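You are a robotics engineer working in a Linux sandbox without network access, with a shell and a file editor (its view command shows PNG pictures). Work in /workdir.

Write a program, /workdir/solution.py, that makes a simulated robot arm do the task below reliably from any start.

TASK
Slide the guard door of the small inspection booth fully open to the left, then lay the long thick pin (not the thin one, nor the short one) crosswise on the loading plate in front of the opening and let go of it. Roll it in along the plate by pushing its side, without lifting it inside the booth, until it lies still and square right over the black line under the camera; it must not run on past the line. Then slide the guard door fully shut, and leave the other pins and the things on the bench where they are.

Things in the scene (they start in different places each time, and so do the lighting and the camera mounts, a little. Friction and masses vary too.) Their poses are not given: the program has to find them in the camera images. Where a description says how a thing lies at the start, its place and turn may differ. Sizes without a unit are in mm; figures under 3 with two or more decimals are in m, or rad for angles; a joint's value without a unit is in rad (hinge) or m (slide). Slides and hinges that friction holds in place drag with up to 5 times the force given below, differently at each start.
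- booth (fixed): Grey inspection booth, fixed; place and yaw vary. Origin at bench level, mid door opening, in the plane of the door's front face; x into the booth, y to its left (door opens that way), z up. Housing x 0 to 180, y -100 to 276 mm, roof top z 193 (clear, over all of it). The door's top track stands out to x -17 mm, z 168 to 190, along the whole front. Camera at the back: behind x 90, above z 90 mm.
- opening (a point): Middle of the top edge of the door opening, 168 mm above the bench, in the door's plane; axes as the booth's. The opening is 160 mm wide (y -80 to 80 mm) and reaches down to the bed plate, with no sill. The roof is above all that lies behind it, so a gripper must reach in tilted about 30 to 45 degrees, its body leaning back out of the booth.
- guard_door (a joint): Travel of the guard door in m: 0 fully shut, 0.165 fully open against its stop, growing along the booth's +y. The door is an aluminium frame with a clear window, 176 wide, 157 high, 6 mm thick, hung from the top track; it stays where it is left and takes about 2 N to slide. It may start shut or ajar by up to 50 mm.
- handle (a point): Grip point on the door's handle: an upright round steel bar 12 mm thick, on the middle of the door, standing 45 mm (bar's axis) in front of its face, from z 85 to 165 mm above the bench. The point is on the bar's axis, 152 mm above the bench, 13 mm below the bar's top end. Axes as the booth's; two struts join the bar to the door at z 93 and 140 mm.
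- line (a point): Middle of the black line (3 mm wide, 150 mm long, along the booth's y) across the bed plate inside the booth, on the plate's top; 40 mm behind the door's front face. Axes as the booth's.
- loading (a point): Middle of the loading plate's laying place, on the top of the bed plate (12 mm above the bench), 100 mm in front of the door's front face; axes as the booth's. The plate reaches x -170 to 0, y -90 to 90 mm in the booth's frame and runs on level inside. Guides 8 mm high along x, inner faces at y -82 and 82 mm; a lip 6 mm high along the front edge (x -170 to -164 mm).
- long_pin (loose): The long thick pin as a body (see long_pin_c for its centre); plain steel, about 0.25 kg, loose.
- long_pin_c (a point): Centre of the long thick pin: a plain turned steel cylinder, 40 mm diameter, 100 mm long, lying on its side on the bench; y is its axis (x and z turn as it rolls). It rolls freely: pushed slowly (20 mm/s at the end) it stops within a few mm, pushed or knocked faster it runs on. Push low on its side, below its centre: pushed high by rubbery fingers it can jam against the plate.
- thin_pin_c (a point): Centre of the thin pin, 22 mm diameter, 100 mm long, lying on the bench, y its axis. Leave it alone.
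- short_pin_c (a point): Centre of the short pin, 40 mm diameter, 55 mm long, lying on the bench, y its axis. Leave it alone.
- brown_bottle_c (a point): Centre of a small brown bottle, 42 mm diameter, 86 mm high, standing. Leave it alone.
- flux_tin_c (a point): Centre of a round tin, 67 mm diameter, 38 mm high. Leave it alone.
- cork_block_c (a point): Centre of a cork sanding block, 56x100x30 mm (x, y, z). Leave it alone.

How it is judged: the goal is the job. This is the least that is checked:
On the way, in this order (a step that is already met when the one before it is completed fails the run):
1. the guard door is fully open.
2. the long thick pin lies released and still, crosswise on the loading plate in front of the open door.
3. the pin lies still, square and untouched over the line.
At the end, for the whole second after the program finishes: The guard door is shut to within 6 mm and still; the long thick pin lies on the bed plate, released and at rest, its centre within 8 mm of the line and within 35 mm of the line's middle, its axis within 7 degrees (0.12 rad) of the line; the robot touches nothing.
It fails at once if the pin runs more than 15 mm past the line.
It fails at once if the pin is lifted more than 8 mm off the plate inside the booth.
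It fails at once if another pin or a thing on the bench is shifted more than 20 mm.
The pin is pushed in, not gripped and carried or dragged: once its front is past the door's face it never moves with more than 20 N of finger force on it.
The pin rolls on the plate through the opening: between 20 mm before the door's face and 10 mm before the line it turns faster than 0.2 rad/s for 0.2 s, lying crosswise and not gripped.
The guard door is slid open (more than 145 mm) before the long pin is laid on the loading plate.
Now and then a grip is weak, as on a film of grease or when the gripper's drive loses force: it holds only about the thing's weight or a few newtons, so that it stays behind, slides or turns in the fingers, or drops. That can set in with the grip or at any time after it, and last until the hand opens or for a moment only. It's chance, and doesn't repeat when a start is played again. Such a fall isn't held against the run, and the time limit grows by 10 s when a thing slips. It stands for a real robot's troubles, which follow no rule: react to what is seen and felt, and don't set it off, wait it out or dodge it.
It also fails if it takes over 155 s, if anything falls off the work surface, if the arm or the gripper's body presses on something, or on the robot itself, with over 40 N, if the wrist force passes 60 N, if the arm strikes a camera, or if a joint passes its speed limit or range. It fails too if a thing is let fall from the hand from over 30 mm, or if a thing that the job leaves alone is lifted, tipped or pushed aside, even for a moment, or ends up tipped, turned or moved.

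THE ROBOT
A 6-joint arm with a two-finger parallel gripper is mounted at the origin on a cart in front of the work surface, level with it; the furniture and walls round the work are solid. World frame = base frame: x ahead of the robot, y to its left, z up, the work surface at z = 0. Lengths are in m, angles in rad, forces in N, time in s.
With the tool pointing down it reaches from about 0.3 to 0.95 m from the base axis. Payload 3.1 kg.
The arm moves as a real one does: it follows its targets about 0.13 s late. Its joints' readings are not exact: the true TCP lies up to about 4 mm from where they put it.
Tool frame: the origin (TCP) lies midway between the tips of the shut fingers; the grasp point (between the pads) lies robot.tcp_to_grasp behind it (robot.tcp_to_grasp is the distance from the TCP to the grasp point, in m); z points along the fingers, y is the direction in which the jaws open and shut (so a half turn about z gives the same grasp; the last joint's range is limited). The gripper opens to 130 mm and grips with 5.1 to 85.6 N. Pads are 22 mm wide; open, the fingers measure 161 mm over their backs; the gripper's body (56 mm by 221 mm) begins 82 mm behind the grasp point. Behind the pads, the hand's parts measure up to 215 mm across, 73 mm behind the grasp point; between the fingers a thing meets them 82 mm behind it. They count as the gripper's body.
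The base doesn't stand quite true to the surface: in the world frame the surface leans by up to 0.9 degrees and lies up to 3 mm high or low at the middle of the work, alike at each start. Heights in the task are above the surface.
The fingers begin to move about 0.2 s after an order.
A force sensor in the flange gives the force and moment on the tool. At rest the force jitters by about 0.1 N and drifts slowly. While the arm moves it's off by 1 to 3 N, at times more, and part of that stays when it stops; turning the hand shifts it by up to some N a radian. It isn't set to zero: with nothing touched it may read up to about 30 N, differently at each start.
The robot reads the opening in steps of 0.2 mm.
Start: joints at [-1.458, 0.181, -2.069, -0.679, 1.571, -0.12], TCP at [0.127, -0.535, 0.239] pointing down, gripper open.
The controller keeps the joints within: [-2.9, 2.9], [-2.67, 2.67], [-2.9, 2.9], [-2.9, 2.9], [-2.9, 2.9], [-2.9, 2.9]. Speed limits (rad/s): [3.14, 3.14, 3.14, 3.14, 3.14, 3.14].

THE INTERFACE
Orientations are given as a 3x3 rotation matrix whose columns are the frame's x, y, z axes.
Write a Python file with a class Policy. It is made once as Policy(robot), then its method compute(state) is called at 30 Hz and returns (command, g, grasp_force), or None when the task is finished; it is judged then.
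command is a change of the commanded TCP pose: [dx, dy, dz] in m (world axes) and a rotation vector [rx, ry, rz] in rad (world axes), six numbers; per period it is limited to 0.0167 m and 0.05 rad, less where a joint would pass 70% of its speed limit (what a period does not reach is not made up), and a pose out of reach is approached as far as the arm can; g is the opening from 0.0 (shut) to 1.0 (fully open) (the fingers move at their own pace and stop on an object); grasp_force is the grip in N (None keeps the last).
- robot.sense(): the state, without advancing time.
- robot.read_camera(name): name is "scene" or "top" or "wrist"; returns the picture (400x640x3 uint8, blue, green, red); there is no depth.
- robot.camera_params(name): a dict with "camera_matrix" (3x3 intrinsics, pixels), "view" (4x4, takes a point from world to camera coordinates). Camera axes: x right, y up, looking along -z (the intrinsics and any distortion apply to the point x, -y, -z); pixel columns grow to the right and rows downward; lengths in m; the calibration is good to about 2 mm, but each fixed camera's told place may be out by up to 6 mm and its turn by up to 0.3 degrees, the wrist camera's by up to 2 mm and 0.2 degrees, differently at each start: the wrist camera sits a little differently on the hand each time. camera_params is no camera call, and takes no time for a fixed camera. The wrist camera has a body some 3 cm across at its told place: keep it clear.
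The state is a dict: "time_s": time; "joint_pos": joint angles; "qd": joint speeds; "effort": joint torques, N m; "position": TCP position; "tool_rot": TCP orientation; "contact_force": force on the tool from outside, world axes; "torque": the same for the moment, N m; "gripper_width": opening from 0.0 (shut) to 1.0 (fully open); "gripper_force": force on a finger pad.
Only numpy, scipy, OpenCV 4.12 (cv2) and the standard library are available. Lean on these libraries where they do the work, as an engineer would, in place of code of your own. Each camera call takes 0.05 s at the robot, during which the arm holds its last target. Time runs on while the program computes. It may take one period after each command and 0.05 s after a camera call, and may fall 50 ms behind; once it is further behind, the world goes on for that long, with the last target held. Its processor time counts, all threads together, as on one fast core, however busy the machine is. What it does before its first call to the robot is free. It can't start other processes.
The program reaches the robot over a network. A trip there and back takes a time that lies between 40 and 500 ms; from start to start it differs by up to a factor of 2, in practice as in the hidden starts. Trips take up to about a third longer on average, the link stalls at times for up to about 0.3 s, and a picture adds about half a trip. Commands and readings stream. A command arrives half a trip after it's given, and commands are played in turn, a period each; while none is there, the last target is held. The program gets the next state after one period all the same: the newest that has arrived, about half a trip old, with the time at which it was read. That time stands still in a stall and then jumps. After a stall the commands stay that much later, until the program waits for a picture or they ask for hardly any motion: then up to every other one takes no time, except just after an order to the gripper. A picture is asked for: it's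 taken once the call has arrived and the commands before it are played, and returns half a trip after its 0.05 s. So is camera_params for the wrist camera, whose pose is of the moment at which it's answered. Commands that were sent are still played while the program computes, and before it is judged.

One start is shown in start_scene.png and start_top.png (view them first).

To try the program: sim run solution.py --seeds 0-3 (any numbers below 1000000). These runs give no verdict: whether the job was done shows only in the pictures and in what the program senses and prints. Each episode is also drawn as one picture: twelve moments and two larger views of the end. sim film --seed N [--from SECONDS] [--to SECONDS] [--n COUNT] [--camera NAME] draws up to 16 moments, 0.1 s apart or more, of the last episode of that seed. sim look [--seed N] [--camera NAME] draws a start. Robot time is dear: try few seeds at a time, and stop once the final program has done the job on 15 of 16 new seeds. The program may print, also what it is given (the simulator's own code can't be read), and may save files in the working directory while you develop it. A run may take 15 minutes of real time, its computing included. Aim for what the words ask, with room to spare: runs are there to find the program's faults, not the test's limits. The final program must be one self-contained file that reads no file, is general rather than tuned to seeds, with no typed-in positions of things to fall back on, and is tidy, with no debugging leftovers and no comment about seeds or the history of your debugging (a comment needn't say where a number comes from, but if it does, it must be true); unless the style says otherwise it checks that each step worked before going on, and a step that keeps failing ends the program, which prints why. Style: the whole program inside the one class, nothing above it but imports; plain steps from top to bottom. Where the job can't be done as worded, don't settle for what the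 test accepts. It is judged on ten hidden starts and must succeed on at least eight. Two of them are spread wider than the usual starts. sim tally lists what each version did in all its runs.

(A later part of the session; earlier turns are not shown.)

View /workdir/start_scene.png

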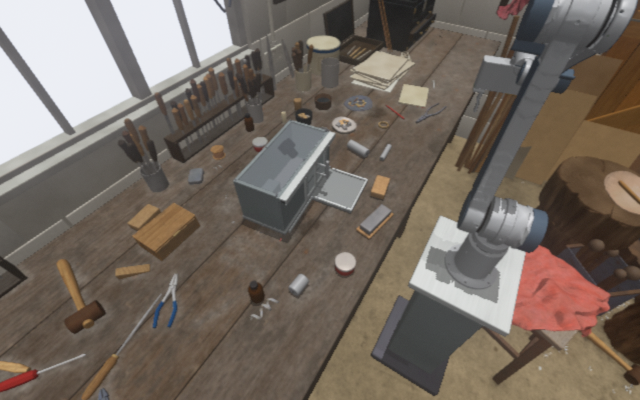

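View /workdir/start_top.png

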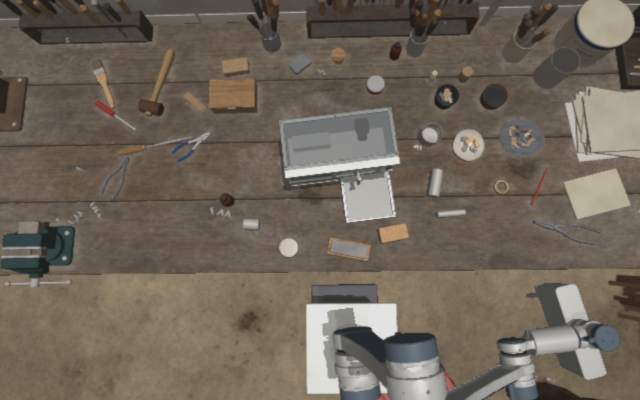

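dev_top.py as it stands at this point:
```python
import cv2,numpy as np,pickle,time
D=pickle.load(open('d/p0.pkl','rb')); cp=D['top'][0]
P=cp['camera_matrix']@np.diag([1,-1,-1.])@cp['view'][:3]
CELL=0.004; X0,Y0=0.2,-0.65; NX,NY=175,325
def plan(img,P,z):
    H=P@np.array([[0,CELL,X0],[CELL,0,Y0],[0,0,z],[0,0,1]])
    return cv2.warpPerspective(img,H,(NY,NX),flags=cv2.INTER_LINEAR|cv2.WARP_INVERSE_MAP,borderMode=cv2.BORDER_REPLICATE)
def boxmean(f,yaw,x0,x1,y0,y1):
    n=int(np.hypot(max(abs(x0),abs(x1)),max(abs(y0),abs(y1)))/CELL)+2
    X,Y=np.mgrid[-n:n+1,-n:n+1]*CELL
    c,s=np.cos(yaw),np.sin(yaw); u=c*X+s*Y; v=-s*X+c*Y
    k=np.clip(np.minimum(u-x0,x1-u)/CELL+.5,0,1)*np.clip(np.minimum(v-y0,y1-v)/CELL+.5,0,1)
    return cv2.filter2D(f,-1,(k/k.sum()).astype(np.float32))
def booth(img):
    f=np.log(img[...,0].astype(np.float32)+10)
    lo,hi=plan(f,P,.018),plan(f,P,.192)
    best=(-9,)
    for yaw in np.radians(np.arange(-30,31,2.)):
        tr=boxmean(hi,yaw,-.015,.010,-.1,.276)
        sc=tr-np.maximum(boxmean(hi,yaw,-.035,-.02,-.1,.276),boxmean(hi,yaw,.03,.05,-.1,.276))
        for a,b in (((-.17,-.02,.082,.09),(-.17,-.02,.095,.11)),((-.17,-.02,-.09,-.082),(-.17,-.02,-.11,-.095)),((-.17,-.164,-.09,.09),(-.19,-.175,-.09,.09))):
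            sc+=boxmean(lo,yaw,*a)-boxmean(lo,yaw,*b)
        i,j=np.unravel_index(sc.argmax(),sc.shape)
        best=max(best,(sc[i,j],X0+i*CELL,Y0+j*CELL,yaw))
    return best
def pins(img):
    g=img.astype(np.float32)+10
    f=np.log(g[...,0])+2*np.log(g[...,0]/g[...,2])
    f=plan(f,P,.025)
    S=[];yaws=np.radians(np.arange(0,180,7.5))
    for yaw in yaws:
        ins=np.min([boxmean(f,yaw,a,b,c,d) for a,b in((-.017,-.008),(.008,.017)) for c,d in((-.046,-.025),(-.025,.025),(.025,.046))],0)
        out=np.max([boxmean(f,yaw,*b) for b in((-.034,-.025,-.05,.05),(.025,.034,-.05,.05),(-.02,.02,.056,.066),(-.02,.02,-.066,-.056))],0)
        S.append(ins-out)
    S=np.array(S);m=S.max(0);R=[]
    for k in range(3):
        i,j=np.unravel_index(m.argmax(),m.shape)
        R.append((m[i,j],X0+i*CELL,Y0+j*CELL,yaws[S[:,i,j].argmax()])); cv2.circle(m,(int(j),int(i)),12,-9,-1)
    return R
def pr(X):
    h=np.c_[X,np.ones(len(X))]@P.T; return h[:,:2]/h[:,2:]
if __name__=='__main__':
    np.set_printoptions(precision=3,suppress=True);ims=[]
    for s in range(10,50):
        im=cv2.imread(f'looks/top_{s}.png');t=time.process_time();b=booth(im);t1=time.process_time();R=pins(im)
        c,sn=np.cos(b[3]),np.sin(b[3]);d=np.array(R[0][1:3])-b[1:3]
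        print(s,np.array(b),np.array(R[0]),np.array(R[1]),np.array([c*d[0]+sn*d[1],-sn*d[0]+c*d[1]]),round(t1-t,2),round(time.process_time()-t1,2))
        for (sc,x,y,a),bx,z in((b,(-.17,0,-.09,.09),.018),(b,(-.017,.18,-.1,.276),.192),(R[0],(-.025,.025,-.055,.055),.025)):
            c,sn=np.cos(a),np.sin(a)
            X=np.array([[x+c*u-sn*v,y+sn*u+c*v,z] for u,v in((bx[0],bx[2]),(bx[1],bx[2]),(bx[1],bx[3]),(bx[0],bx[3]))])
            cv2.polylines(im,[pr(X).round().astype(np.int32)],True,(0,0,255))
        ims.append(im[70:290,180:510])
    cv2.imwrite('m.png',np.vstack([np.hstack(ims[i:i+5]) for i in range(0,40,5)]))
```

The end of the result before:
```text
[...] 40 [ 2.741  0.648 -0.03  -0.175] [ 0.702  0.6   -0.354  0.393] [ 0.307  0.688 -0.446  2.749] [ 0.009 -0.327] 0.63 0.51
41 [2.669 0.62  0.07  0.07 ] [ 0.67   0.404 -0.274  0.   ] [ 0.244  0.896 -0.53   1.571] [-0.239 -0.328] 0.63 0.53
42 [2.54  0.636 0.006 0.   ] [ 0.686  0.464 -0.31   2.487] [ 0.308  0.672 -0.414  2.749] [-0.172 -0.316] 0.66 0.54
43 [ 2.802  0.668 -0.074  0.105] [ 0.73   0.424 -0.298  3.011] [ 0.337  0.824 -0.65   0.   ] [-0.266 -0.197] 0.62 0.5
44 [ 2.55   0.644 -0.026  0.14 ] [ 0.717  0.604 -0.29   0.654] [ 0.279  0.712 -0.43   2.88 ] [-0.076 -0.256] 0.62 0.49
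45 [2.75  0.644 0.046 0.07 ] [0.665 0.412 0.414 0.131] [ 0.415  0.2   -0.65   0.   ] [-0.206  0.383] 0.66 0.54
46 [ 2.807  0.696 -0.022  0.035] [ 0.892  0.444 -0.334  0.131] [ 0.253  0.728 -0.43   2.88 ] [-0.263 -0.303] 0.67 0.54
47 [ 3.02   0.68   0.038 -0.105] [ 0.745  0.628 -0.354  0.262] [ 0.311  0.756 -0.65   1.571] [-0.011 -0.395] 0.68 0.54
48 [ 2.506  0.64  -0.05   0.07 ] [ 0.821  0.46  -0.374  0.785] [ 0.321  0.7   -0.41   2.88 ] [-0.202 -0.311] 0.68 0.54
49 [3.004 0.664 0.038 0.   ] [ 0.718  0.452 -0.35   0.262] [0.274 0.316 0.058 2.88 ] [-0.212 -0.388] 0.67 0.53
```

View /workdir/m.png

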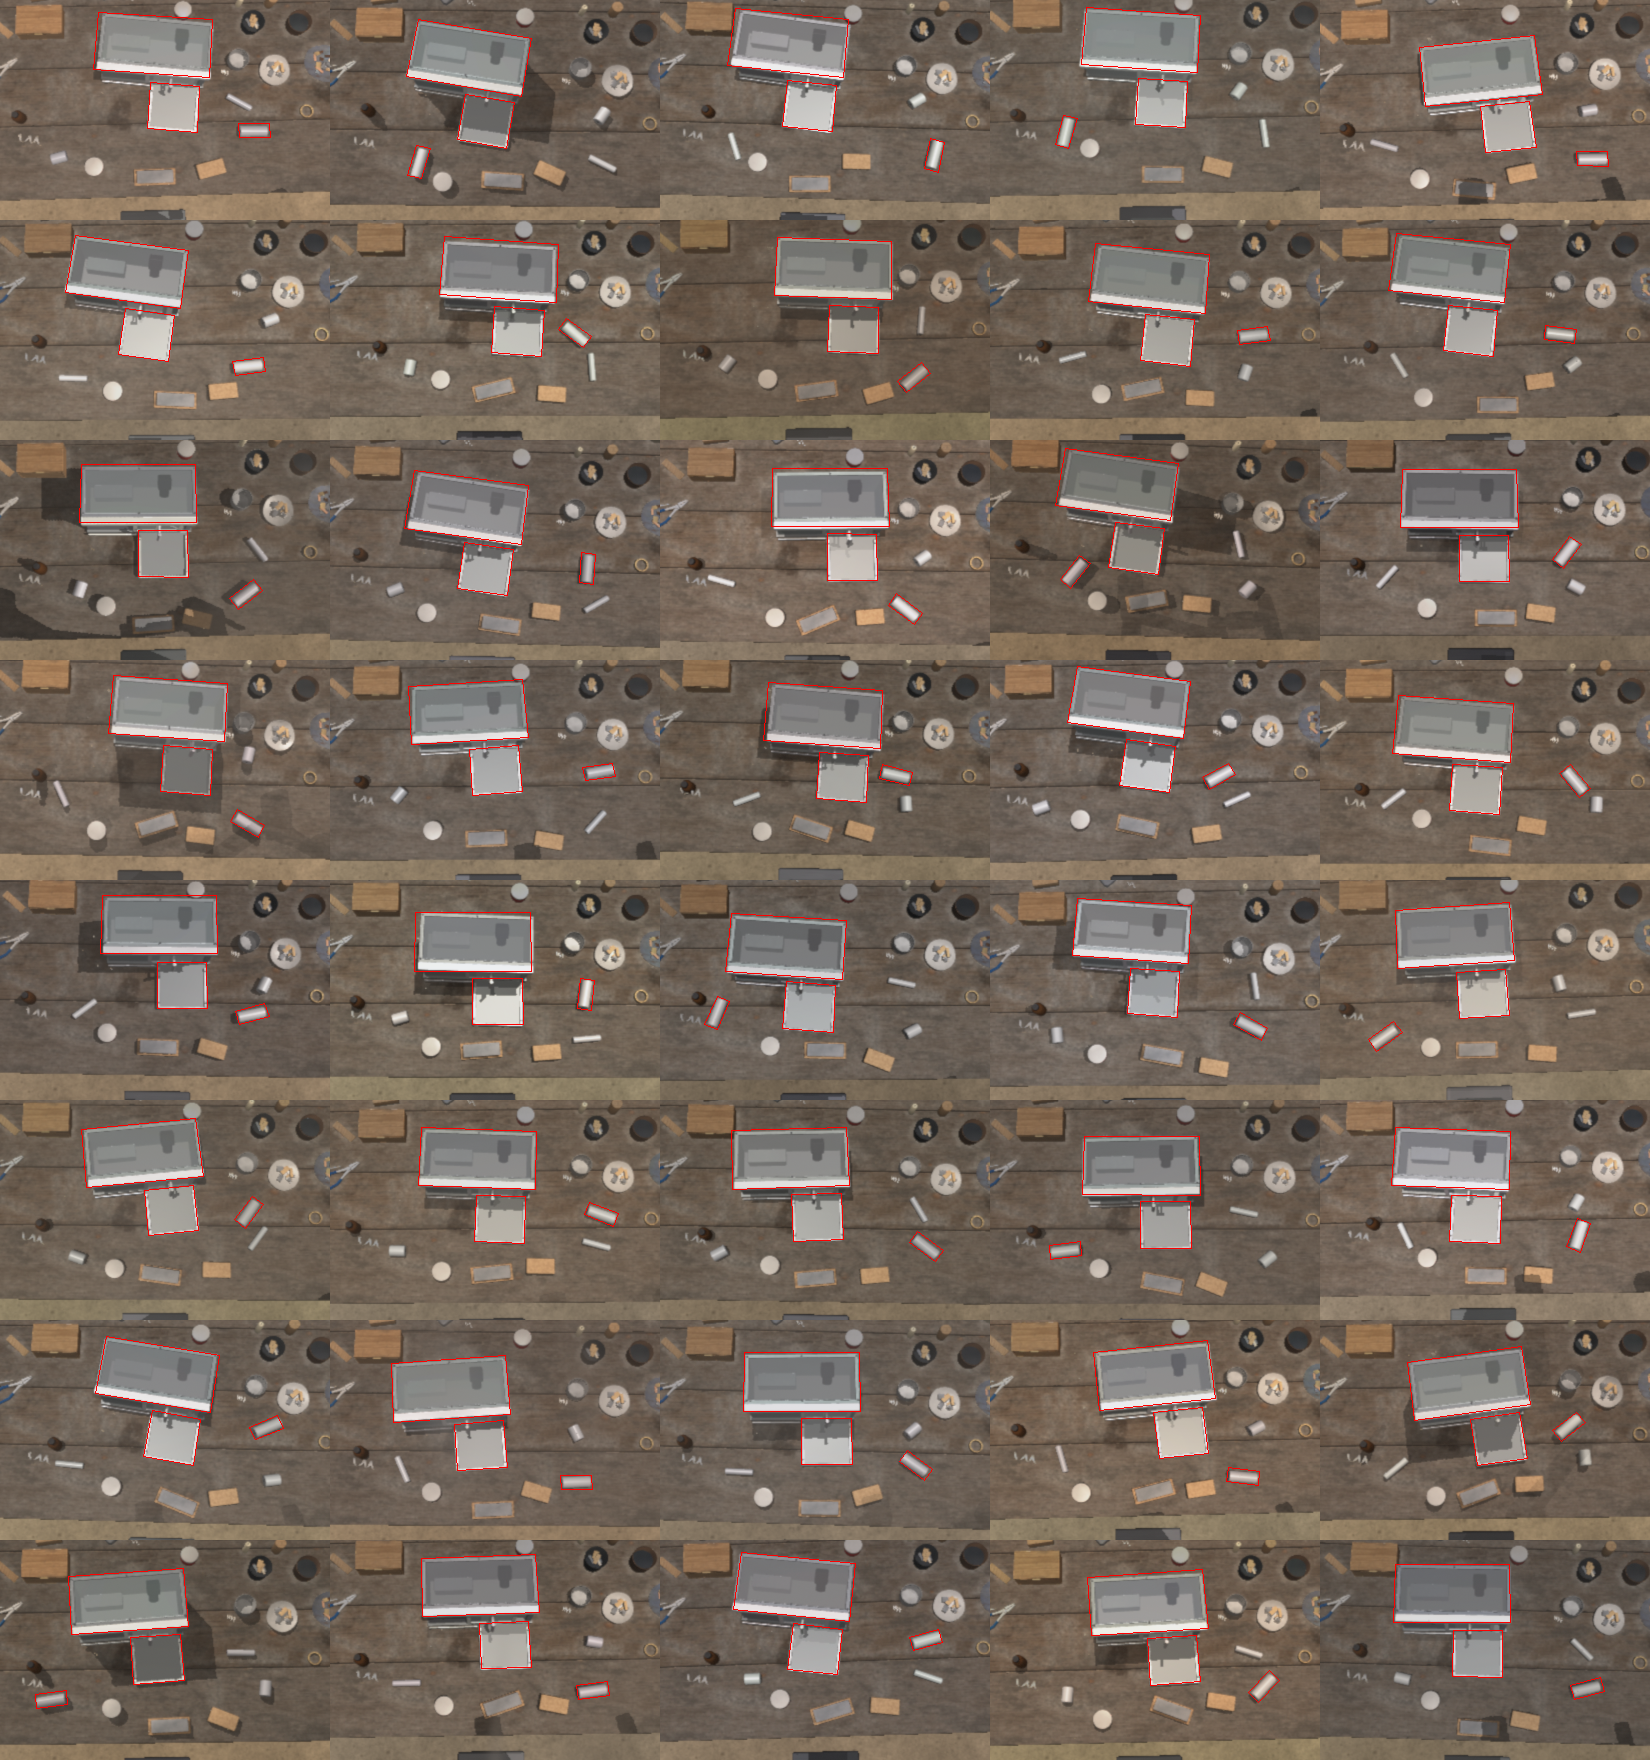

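```bash
cd /workdir; cat > probe1.py <<'E'
import numpy as np, cv2, pickle
from scipy.spatial.transform import Rotation as Rot
exec(open('/workdir/dev_top.py').read().split("if __name__")[0].replace("D=pickle.load(open('d/p0.pkl','rb')); cp=D['top'][0]\nP=cp['camera_matrix']@np.diag([1,-1,-1.])@cp['view'][:3]",""))
class Policy:
    def __init__(s, robot):
        s.r=robot; s.gen=s.run(); s.g=1.; s.L=[]
    def compute(s, st):
        s.st=st
        if hasattr(s,'p'): s.L.append((st,s.p.copy(),s.R.copy()))
        return next(s.gen,None)
    def step(s,p,R):
        c=np.r_[p-s.p,Rot.from_matrix(R@s.R.T).as_rotvec()]; s.p,s.R=p,R
        yield c,s.g,20
    def move(s,p,R,v=.25,w=.9):
        p0,R0=s.p,s.R; rv=Rot.from_matrix(R@R0.T).as_rotvec()
        n=int(30*max(1.57*np.linalg.norm(p-p0)/v,1.57*np.linalg.norm(rv)/w,.4))
        for i in range(1,n+1):
            u=.5-.5*np.cos(np.pi*i/n)
            yield from s.step(p0+u*(p-p0),Rot.from_rotvec(u*rv).as_matrix()@R0)
    def wait(s,t):
        for i in range(int(t*30)): yield from s.step(s.p,s.R)
    def tool(s,yaw,lean):
        return (Rot.from_euler('ZY',[yaw,-lean])).as_matrix()@np.diag([1,-1,-1.])
    def shot(s,n):
        yield from s.wait(.8)
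        im=s.r.read_camera('wrist'); st=s.r.sense()
        s.D[n]=(im,st)
        print(n,st['time_s'],(st['position']-s.p)*1e3,np.degrees(Rot.from_matrix(st['tool_rot']@s.R.T).as_rotvec()),st['joint_pos'])
    def run(s):
        global P
        np.set_printoptions(precision=3,suppress=True)
        r=s.r; s.p=s.st['position'].copy(); s.R=s.st['tool_rot'].copy()
        cp=r.camera_params('top'); P=cp['camera_matrix']@np.diag([1,-1,-1.])@cp['view'][:3]
        im=r.read_camera('top'); s.D=D={'top':(im,cp),'wp':(r.camera_params('wrist'),r.sense())}
        _,x,y,yaw=booth(im); pin=pins(im)[0]; D['b']=(x,y,yaw); D['pin']=pin
        B=lambda *v: np.array([x,y,0])+Rot.from_euler('z',yaw).apply(v)
        yield from s.move(np.array([.33,-.35,.28]),s.tool(-.7,0),.35)
        yield from s.move(B(-.16,.02,.17),s.tool(yaw,.35),.35)
        yield from s.shot('v1')
        yield from s.move(B(-.1,.02,.22),s.tool(yaw,.1))
        yield from s.move(B(-.045,.02,.20),s.tool(yaw,0))
        yield from s.shot('v2')
        yield from s.move(B(-.15,.0,.19),s.tool(yaw,.2))
        s.g=.45
        yield from s.move(B(-.14,0,.07),s.tool(yaw,.7))
        yield from s.shot('v3')
        s.g=1.
        yield from s.move(B(-.2,0,.16),s.tool(yaw,0))
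        a=(pin[3]+np.pi/2)%np.pi-np.pi/2
        yield from s.move(np.array([pin[1]-.02*np.cos(a),pin[2]-.02*np.sin(a),.13]),s.tool(a,0))
        yield from s.shot('v4')
        D['L']=s.L
        pickle.dump(D,open('d/p1_%d.pkl'%round(x*1e3),'wb'))
E
sim run probe1.py --seeds 11; ls d
```

```text
seed 11: ran (19.14 s, 1.43 s of it while the program computed)
  peaks (forces smoothed over 0.04 s; joint_speed as a share of its limit): {'wrist_N': 3.09, 'joint_speed': 0.7}
  printed:
    v1 7.0667 [ 1.098 -2.284  4.592] [-0.166 -0.591  0.045] [ 0.02   0.354 -2.613 -1.752  1.514  0.149]
    v2 9.4333 [-4.349 -1.321 -0.717] [-0.318 -1.947  0.098] [-0.03   0.323 -2.041 -0.827  1.566  0.107]
    v3 12.4417 [-5.037 -1.055 26.696] [0.546 4.797 0.069] [-0.016  1.076 -2.722 -2.839  1.498  0.099]
    v4 17.6333 [ 3.638 -2.412 14.195] [ 0.362 -0.173  0.119] [ 0.41   0.244 -2.41  -1.088  1.575 -0.901]
seed 11 drawn, picture: /workdir/pics/film_2_11.png
1 run
p0.pkl
p1_640.pkl
```

```bash
cd /workdir; cat > kin.py <<'E'
import numpy as np,pickle,cv2
from scipy.spatial.transform import Rotation as Rot
from scipy.optimize import least_squares
np.set_printoptions(precision=4,suppress=True,linewidth=150)
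D=pickle.load(open('d/p1_640.pkl','rb'));L=D['L']
Q=np.array([l[0]['joint_pos'] for l in L]);Pp=np.array([l[0]['position'] for l in L]);RR=np.array([l[0]['tool_rot'] for l in L])
def rots(q,sg):
    ax='zyyyzx';R=Rot.identity();out=[]
    for a,s,v in zip(sg[0],sg[1],q):
        R=R*Rot.from_euler(a,s*v);out.append(R.as_matrix())
    return out
import itertools
best=[]
for ax in('zyyyzx','zyyyzy','zyyyxz','zyyyxy','zyyyzz'):
  for s in itertools.product((1,-1),repeat=6):
    M=np.array([rots(q,(ax,s))[-1].T@R for q,R in zip(Q[::40],RR[::40])]);best.append((M.std(0).max(),ax,s,M.mean(0)))
best.sort(key=lambda b:b[0])
for b in best[:3]:print(b)
sg=best[0][1:3]
A=np.array([np.hstack([np.eye(3)]+rots(q,sg)) for q in Q]).reshape(-1,21)
x=np.linalg.lstsq(A,Pp.ravel(),rcond=1e-6)[0];print(x.reshape(-1,3),np.abs(A@x-Pp.ravel()).max())
for l in L[::8]:print(round(l[0]['time_s'],2),l[1],(l[0]['position']-l[1])*1e3,l[0]['joint_pos'],np.abs(l[0]['qd']).max().round(2))
cv2.imwrite('m.png',cv2.resize(np.vstack([np.hstack([D['v1'][0],D['v2'][0]]),np.hstack([D['v3'][0],D['v4'][0]])]),None,fx=1.5,fy=1.5,interpolation=cv2.INTER_CUBIC))
E
python3 kin.py
```

View /workdir/m.png

View /workdir/pics/film_2_11.png

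```text
(np.float64(1.8577584504832502e-16), 'zyyyzy', (1, 1, -1, 1, 1, -1), array([[ 0., -1., -0.],
       [ 0.,  0., -1.],
       [ 1.,  0.,  0.]]))
(np.float64(0.06033793741016499), 'zyyyzy', (1, 1, -1, 1, -1, 1), array([[-0.0002,  0.9978,  0.0273],
       [-0.0061, -0.0273,  0.9978],
       [ 1.    , -0.0002,  0.0061]]))
(np.float64(0.24725581139748992), 'zyyyxy', (1, 1, -1, 1, -1, 1), array([[ 0.0694, -0.0697,  0.9586],
       [-0.9586, -0.097 , -0.0011],
       [ 0.0697, -0.9295, -0.097 ]]))
[[-0.      0.      0.1204]
 [ 0.      0.0165  0.1204]
 [-0.      0.0165  0.4694]
 [ 0.      0.0165  0.3492]
 [ 0.      0.0165  0.095 ]
 [-0.     -0.1223  0.095 ]
 [-0.     -0.1223  0.    ]] 9.992007221626409e-16
2.35 [ 0.1262 -0.5325  0.234 ] [-0.3416 -0.3537 -0.0417] [-1.4596  0.1848 -2.0734 -0.6769  1.5708 -0.1201] 0.0
2.62 [ 0.1542 -0.5074  0.2403] [-28.3778 -25.4168  -6.3941] [-1.4596  0.1848 -2.0735 -0.6768  1.5708 -0.1201] 0.0
2.88 [ 0.2149 -0.453   0.254 ] [-88.5564 -79.6781 -19.7059] [-1.4585  0.1841 -2.0735 -0.6769  1.5708 -0.1205] 0.02
3.14 [ 0.2814 -0.3935  0.269 ] [-132.8495 -122.2629  -26.1531] [-1.4135  0.1485 -2.0949 -0.6731  1.571  -0.1437] 0.34
3.42 [ 0.3242 -0.3552  0.2787] [-116.3493 -108.3473  -21.9682] [-1.2801  0.0694 -2.1415 -0.6446  1.5721 -0.1931] 0.61
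3.64 [ 0.3316 -0.3456  0.2788] [-65.9768 -66.4799  -9.1519] [-1.134   0.0124 -2.159  -0.6086  1.5726 -0.2273] 0.68
3.93 [ 0.3443 -0.3117  0.2698] [-23.9962 -48.2135   9.8304] [-0.9847 -0.02   -2.1558 -0.5712  1.5783 -0.251 ] 0.32
4.2 [ 0.3674 -0.2495  0.2533] [-35.1053 -99.8952  30.5531] [-0.9494 -0.0257 -2.1502 -0.5646  1.5743 -0.255 ] 0.08
4.47 [ 0.3973 -0.1695  0.2321] [ -55.1314 -152.374    44.4103] [-0.9022 -0.0493 -2.2132 -0.6275  1.583  -0.2439] 0.36
4.74 [ 0.4287 -0.0851  0.2096] [ -64.4993 -178.951    51.5275] [-0.7911 -0.079  -2.3282 -0.7589  1.6012 -0.2095] 0.63
5.01 [ 0.4566 -0.0103  0.1898] [ -62.7591 -176.0419   51.9181] [-0.617  -0.0747 -2.4595 -0.964   1.6115 -0.1375] 0.9
5.28 [0.4762 0.0422 0.1758] [ -49.391  -140.677    42.8874] [-0.3943  0.014  -2.5692 -1.2402  1.6    -0.0333] 1.05
5.54 [0.4842 0.0638 0.1701] [-29.7654 -86.564   28.8486] [-0.1967  0.1552 -2.6193 -1.4952  1.5731  0.0592] 0.86
5.81 [0.4843 0.0641 0.17  ] [-10.4821 -29.7847  12.9762] [-0.0502  0.2836 -2.6252 -1.6721  1.5386  0.1222] 0.46
6.08 [0.4843 0.0641 0.17  ] [-0.8863 -3.4678  5.3723] [ 0.0157  0.346  -2.6161 -1.7447  1.518   0.1469] 0.1
6.33 [0.4843 0.0641 0.17  ] [ 0.8605 -2.1047  4.758 ] [ 0.0203  0.353  -2.6135 -1.752   1.5142  0.1486] 0.0
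7.28 [0.514  0.0599 0.195 ] [-28.6209   1.893  -20.4202] [ 0.0203  0.3539 -2.613  -1.7523  1.5135  0.1484] 0.0
7.57 [0.5447 0.0556 0.2197] [-58.8762   6.2189 -44.97  ] [ 0.0203  0.3537 -2.6118 -1.7509  1.5135  0.1481] 0.18
7.84 [0.5902 0.0492 0.2029] [-77.7428   9.2912  -9.4777] [ 0.0035  0.2421 -2.4352 -1.3527  1.5331  0.1357] 2.11
8.1 [0.5982 0.0481 0.2   ] [-56.4683   5.968   17.7747] [-0.0129  0.2015 -2.2394 -1.0087  1.5508  0.1232] 0.46
8.38 [0.5982 0.0481 0.2   ] [-14.8615   0.2009   3.8923] [-0.0266  0.2962 -2.0835 -0.8669  1.5619  0.1106] 0.52
8.63 [0.5982 0.0481 0.2   ] [-4.4732 -1.3169 -0.5256] [-0.0302  0.322  -2.0422 -0.8292  1.5656  0.1074] 0.03
9.61 [0.5826 0.0473 0.1985] [11.3298 -0.6683  0.7877] [-0.0306  0.3226 -2.0406 -0.8266  1.5663  0.1074] 0.0
9.88 [0.5206 0.0443 0.1927] [73.4117  2.3093  6.6919] [-0.0307  0.3226 -2.0404 -0.8266  1.5663  0.1073] 0.0
10.12 [0.4915 0.0429 0.1896] [94.204   2.8748  8.3704] [-0.0319  0.3104 -2.0804 -0.8716  1.5646  0.1067] 0.61
10.4 [0.4941 0.0425 0.1579] [34.2426  0.9396 34.267 ] [-0.0347  0.2378 -2.3283 -1.1524  1.5538  0.1018] 1.18
10.67 [0.4987 0.0419 0.1021] [-8.6648 -0.1901 86.5513] [-0.0376  0.2122 -2.4893 -1.3595  1.5469  0.0975] 0.43
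10.94 [0.5013 0.0415 0.0704] [-9.2642 -1.3491 95.487 ] [-0.0347  0.373  -2.5984 -1.7379  1.5352  0.0979] 2.09
11.2 [0.5014 0.0415 0.07  ] [-5.4636 -1.9701 60.9752] [-0.0273  0.7003 -2.6969 -2.2995  1.518   0.0991] 2.2
11.45 [0.5014 0.0415 0.07  ] [-2.0218 -2.9167 30.007 ] [-0.0211  1.0247 -2.7153 -2.7626  1.5019  0.0991] 0.96
11.74 [0.5014 0.0415 0.07  ] [-3.0514 -1.7382 27.1607] [-0.0172  1.0742 -2.7171 -2.8371  1.4987  0.0991] 0.04
12.67 [0.496  0.0422 0.0781] [ 0.3007 -1.8235 18.537 ] [-0.0157  1.0756 -2.7224 -2.8391  1.4983  0.0991] 0.0
12.94 [0.4793 0.0446 0.1034] [16.9325 -4.1724 -6.6669] [-0.0157  1.0755 -2.7225 -2.8391  1.4983  0.0992] 0.0
13.21 [0.4591 0.0474 0.134 ] [ 32.0748  -5.8056 -31.6667] [-0.0164  0.9696 -2.7347 -2.6841  1.5043  0.1012] 1.39
13.46 [0.4447 0.0494 0.1558] [ 30.1982  -5.742  -34.9801] [-0.0221  0.6536 -2.7212 -2.1971  1.5229  0.1037] 2.17
13.72 [0.4418 0.0506 0.1599] [ 18.4296  -4.7505 -18.2417] [-0.0292  0.344  -2.6199 -1.6124  1.5437  0.1038] 2.2
14.01 [0.4397 0.0603 0.1584] [  5.4479 -12.2741   6.0497] [-0.0359  0.1525 -2.4772 -1.104   1.5628  0.1002] 1.09
14.28 [0.4355 0.08   0.1555] [  6.2779 -31.2936  15.2719] [-0.0374  0.122  -2.4366 -0.9889  1.5678  0.0945] 0.07
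14.54 [0.4296 0.1075 0.1514] [ 12.8777 -52.3036  20.5282] [-0.0228  0.1216 -2.433  -0.9869  1.5681  0.0546] 0.24
14.81 [0.4226 0.1398 0.1466] [ 18.5854 -66.3077  25.5179] [ 0.0184  0.1244 -2.4358 -0.9997  1.5683 -0.0352] 0.42
15.05 [0.4155 0.1732 0.1416] [ 20.7612 -76.0143  27.0241] [ 0.0721  0.1333 -2.4426 -1.0156  1.5691 -0.1516] 0.53
15.33 [0.4088 0.2041 0.137 ] [ 20.1501 -72.6779  26.6528] [ 0.1488  0.1502 -2.4466 -1.0364  1.5725 -0.3164] 0.61
15.6 [0.4035 0.229  0.1332] [ 16.9021 -64.4076  24.3926] [ 0.225   0.1716 -2.4466 -1.055   1.5736 -0.4833] 0.62
15.88 [0.4    0.2451 0.1308] [ 12.4729 -48.3455  21.3461] [ 0.2982  0.1962 -2.4392 -1.0699  1.5747 -0.6471] 0.54
16.12 [0.3988 0.2507 0.13  ] [  8.5038 -30.0802  18.5927] [ 0.3511  0.2162 -2.4284 -1.0787  1.5755 -0.7665] 0.43
16.42 [0.3988 0.2507 0.13  ] [ 4.3707 -9.8607 15.6121] [ 0.3949  0.2346 -2.4164 -1.0851  1.576  -0.8666] 0.22
16.68 [0.3988 0.2507 0.13  ] [ 3.4503 -2.7419 14.3383] [ 0.4097  0.2427 -2.4109 -1.088   1.5759 -0.8995] 0.03
16.94 [0.3988 0.2507 0.13  ] [ 3.5495 -2.3335 14.2193] [ 0.4104  0.2435 -2.4104 -1.0883  1.5759 -0.901 ] 0.0
```

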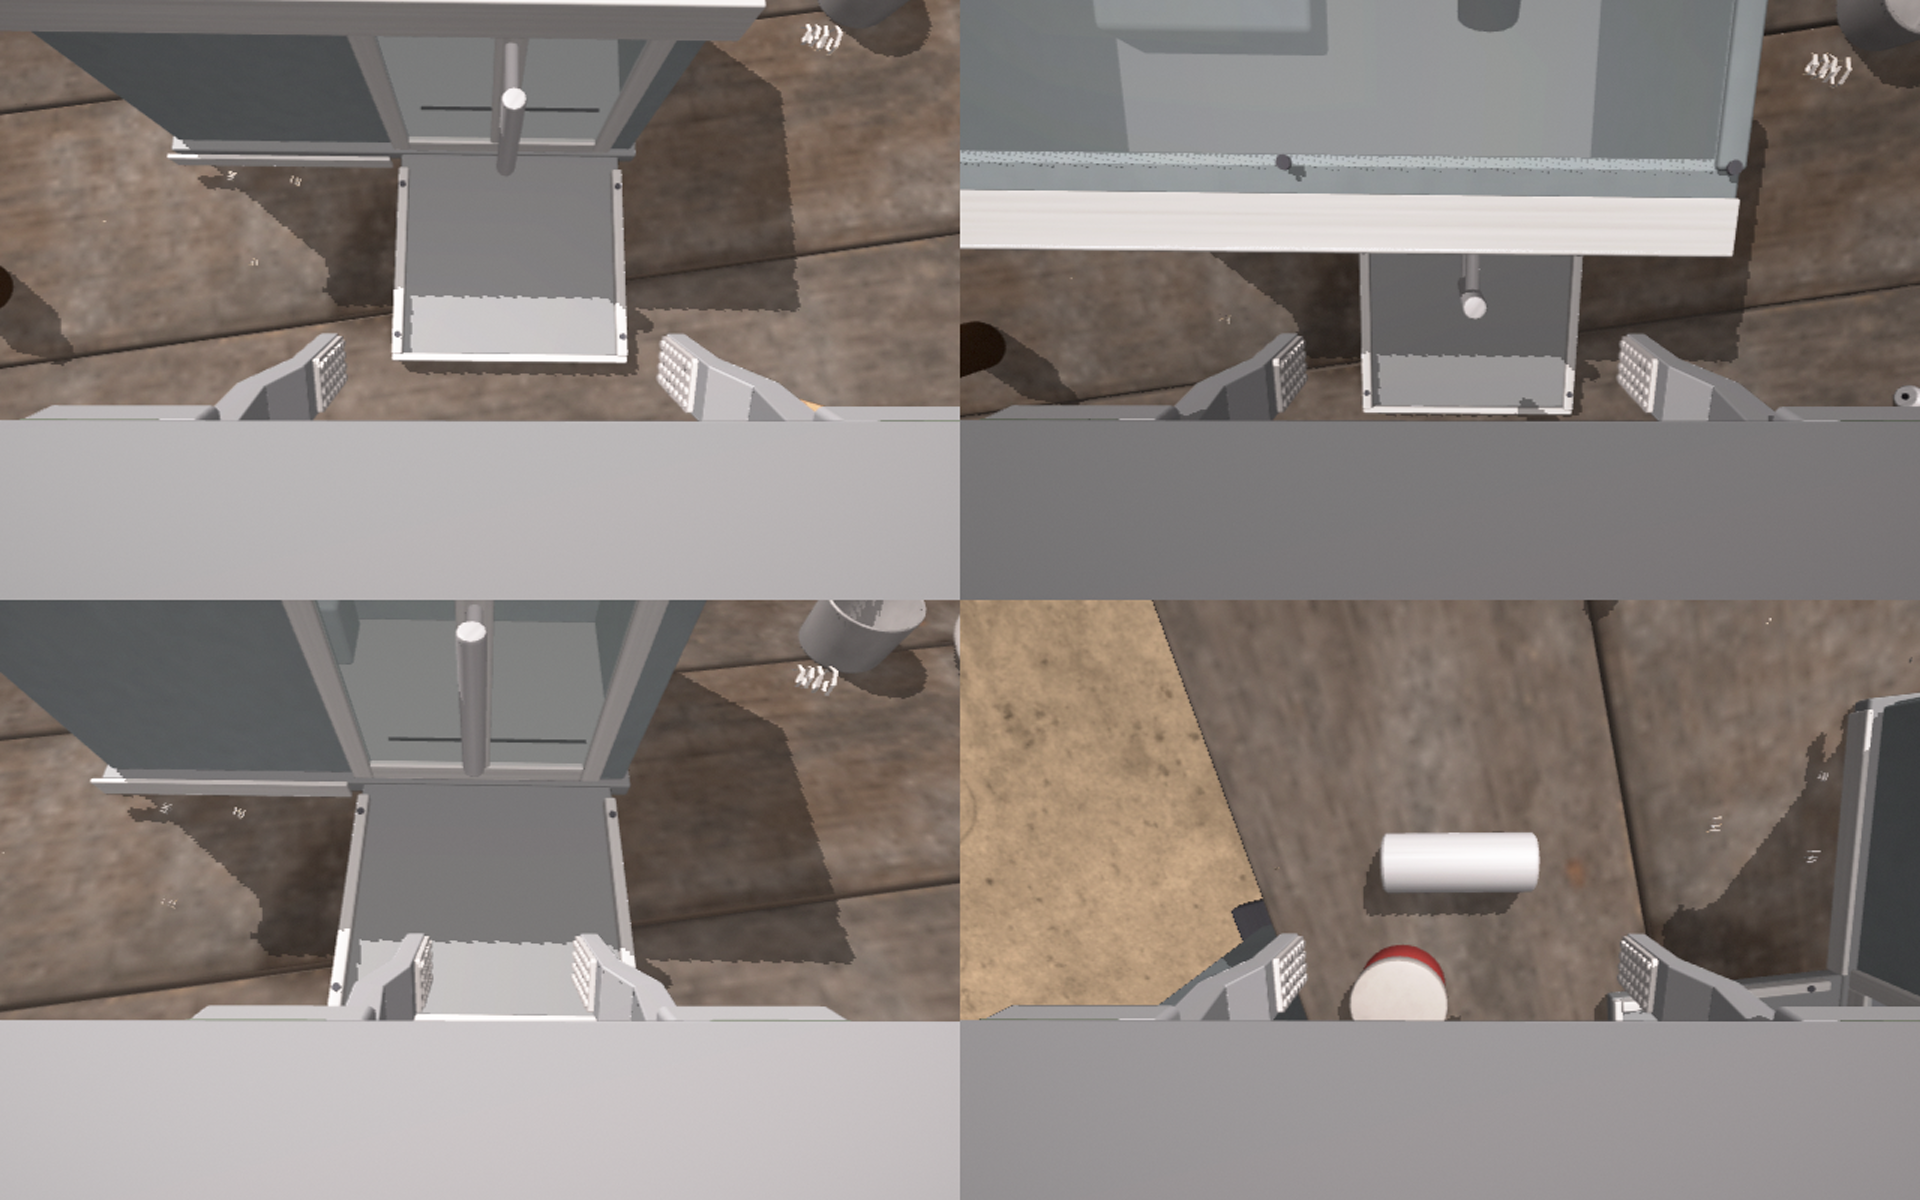

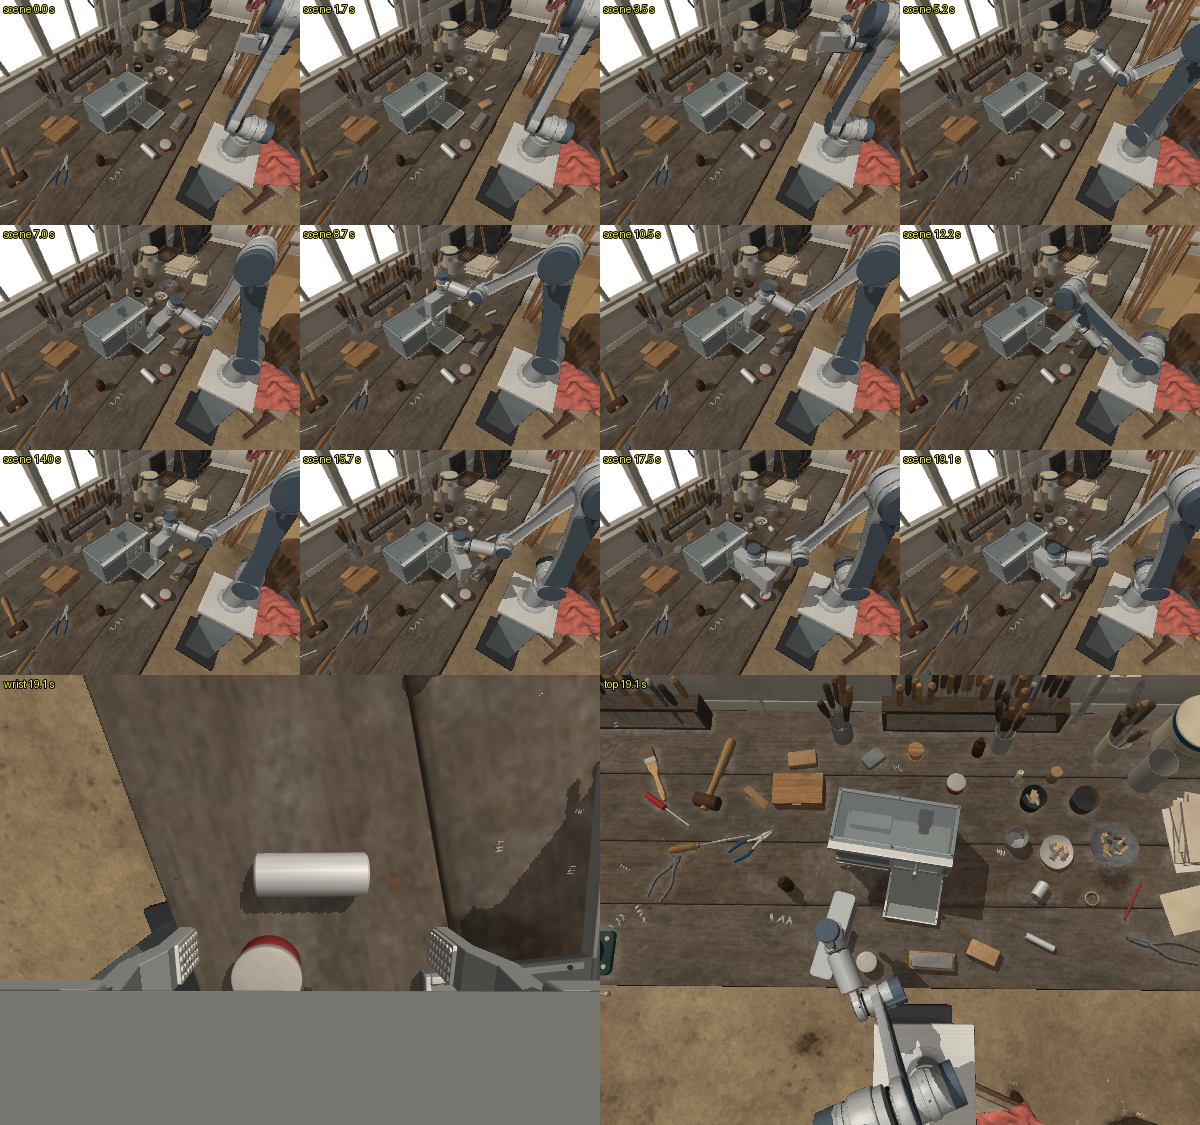

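```bash
cd /workdir; cat > ik.py <<'E'
import numpy as np,pickle,cv2
from scipy.spatial.transform import Rotation as Rot
np.set_printoptions(precision=3,suppress=True,linewidth=150)
def ik(p,R):
    w=p-0.2446*R[:,2]
    q1=np.arctan2(w[1],w[0])-np.arcsin(0.066/np.hypot(*w[:2]))
    B=Rot.from_euler('z',-q1).as_matrix(); w=B@w; R=B@R
    pitch=np.arctan2(-R[2,2],R[0,2]); q5=np.arccos(-R[1,2]); q6=np.arctan2(-R[1,0],-R[1,1])
    r,h=w[0]-.19*np.sin(pitch),w[2]-.19*np.cos(pitch)-.2408
    e=np.arccos((r*r+h*h-.4694**2-.3492**2)/(2*.4694*.3492))
    q2=np.arctan2(r,h)-np.arctan2(.3492*np.sin(e),.4694+.3492*np.cos(e))
    return np.array([q1,q2,-e,pitch-q2-e,q5,q6]),r,h+.2408
D=pickle.load(open('d/p1_640.pkl','rb'))
print(np.max([np.abs(ik(l[0]['position'],l[0]['tool_rot'])[0]-l[0]['joint_pos']) for l in D['L']],0))
tool=lambda yaw,lean:(Rot.from_euler('ZY',[yaw,-lean])).as_matrix()@np.diag([1,-1,-1.])
for bx in(.57,.6,.65,.72):
    for x,z,lean in((-.16,.021,10),(-.14,.021,15),(-.14,.021,20),(-.14,.021,25),(-.05,.021,22),(.012,.021,36.5),(-.16,.2,12),(-.107,.036,20)):
        print(bx,x,z,lean,*ik(np.array([bx+x,0,z]),tool(0,np.radians(lean))))
for k in('v1','v4'):print(D[k][0][::40,320])
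im=cv2.imread('looks/top_20.png');print(im[140:150,205:215].reshape(-1,3)[::7]); 
cv2.imwrite('m.png',np.vstack([cv2.resize(D['v3'][0][200:290,230:440],None,fx=6,fy=6,interpolation=cv2.INTER_CUBIC),cv2.resize(D['v1'][0][50:140,230:440],None,fx=6,fy=6,interpolation=cv2.INTER_CUBIC)]))
E
python3 ik.py
```

View /workdir/m.png

```text
[0. 0. 0. 0. 0. 0.]
0.57 -0.16 0.021 10 [-0.181  0.97  -2.827 -2.398  1.602 -0.178] 0.17434645941099958 0.22941138350608986
0.57 -0.14 0.021 15 [-0.181  1.064 -2.81  -2.561  1.617 -0.175] 0.17697902241008717 0.2088403557154434
0.57 -0.14 0.021 20 [-0.192  1.247 -2.844 -2.863  1.636 -0.18 ] 0.1610731067362211 0.18691989195395126
0.57 -0.14 0.021 25 [-0.203  1.424 -2.858 -3.139  1.656 -0.185] 0.1470601199753996 0.16375345753884574
0.57 -0.05 0.021 22 [-0.155  1.003 -2.579 -2.391  1.629 -0.144] 0.24679722913137558 0.1773463503808175
0.57 0.012 0.021 36.5 [-0.152  1.185 -2.422 -2.668  1.661 -0.122] 0.2781335939801222 0.10545180961624251
0.57 -0.16 0.2 12 [-0.185  0.012 -2.649 -1.297  1.609 -0.181] 0.1670444625703037 0.40039607545312617
0.57 -0.107 0.036 20 [-0.175  1.03  -2.749 -2.552  1.63  -0.165] 0.19469767888125833 0.2017425057973043
0.6 -0.16 0.021 10 [-0.167  0.873 -2.728 -2.203  1.6   -0.164] 0.20481719359714484 0.229335198036514
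0.6 -0.14 0.021 15 [-0.167  0.961 -2.713 -2.362  1.614 -0.162] 0.20746764130355502 0.20873020634139908
0.6 -0.14 0.021 20 [-0.176  1.106 -2.747 -2.626  1.631 -0.166] 0.19164574867838122 0.1867567005534364
0.6 -0.14 0.021 25 [-0.186  1.254 -2.764 -2.877  1.649 -0.169] 0.1777395570154368 0.1635300118599262
0.6 -0.05 0.021 22 [-0.144  0.962 -2.494 -2.265  1.625 -0.134] 0.277172972800862 0.17725292153798336
0.6 0.012 0.021 36.5 [-0.142  1.148 -2.343 -2.552  1.655 -0.114] 0.30853749064335334 0.10534555645387722
0.6 -0.16 0.2 12 [-0.17   0.073 -2.582 -1.291  1.606 -0.167] 0.19754337683286782 0.400299757278988
0.6 -0.107 0.036 20 [-0.162  0.951 -2.657 -2.381  1.626 -0.152] 0.2251724072015548 0.20161748865658105
0.65 -0.16 0.021 10 [-0.148  0.796 -2.577 -1.975  1.596 -0.146] 0.25545728059099254 0.22924088365179096
0.65 -0.14 0.021 15 [-0.148  0.872 -2.564 -2.124  1.609 -0.143] 0.25812987546519367 0.20859397099660773
0.65 -0.14 0.021 20 [-0.155  0.977 -2.598 -2.349  1.624 -0.146] 0.24240993647076603 0.18655819104314375
0.65 -0.14 0.021 25 [-0.163  1.09  -2.619 -2.569  1.639 -0.148] 0.22863052998987385 0.16326311456543285
0.65 -0.05 0.021 22 [-0.13   0.926 -2.352 -2.088  1.619 -0.121] 0.3276951103724646 0.17713268311940444
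0.65 0.012 0.021 36.5 [-0.128  1.111 -2.208 -2.381  1.647 -0.103] 0.35909629641497876 0.10520834072239693
0.65 -0.16 0.2 12 [-0.151  0.163 -2.463 -1.262  1.602 -0.148] 0.24821799095622182 0.4001812934221523
0.65 -0.107 0.036 20 [-0.144  0.88  -2.51  -2.165  1.62  -0.136] 0.27581799892270953 0.2014614880804936
0.72 -0.16 0.021 10 [-0.128  0.768 -2.373 -1.744  1.593 -0.126] 0.32614054490272854 0.22915219371753165
0.72 -0.14 0.021 15 [-0.128  0.831 -2.362 -1.882  1.604 -0.124] 0.328833970137709 0.20846599582776876
0.72 -0.14 0.021 20 [-0.133  0.904 -2.398 -2.077  1.616 -0.125] 0.31320766724352433 0.18637535289026008
0.72 -0.14 0.021 25 [-0.139  0.986 -2.422 -2.27   1.629 -0.126] 0.29954174427204794 0.16302245819907468
0.72 -0.05 0.021 22 [-0.114  0.92  -2.151 -1.881  1.614 -0.106] 0.398267027845202 0.17701415984369792
0.72 0.012 0.021 36.5 [-0.113  1.099 -2.009 -2.172  1.638 -0.091] 0.4297048900516669 0.10507249087175866
0.72 -0.16 0.2 12 [-0.13   0.276 -2.287 -1.2    1.598 -0.127] 0.31893333685775105 0.40007075455183333
0.72 -0.107 0.036 20 [-0.125  0.85  -2.309 -1.935  1.613 -0.118] 0.3465070524995453 0.20131337551378103
[[238 241 244]
 [122 122 122]
 [124 123 123]
 [124 123 125]
 [126 127 129]
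 [199 199 202]
 [217 219 225]
 [123 128 138]
 [183 182 186]
 [180 179 184]]
[[ 93 104 120]
 [116 126 140]
 [104 113 125]
 [110 118 132]
 [234 234 239]
 [ 66  72  81]
 [116 127 139]
 [161 165 174]
 [154 153 156]
 [153 152 156]]
[[ 69  80  92]
 [ 67  78  89]
 [ 68  80  92]
 [ 66  79  91]
 [ 65  77  91]
 [ 66  78  91]
 [ 68  80  93]
 [ 63  75  88]
 [ 65  78  91]
 [ 67  79  93]
 [ 77  89 102]
 [ 68  80  95]
 [ 69  81  95]
 [ 73  84  95]
 [ 66  78  92]]
```

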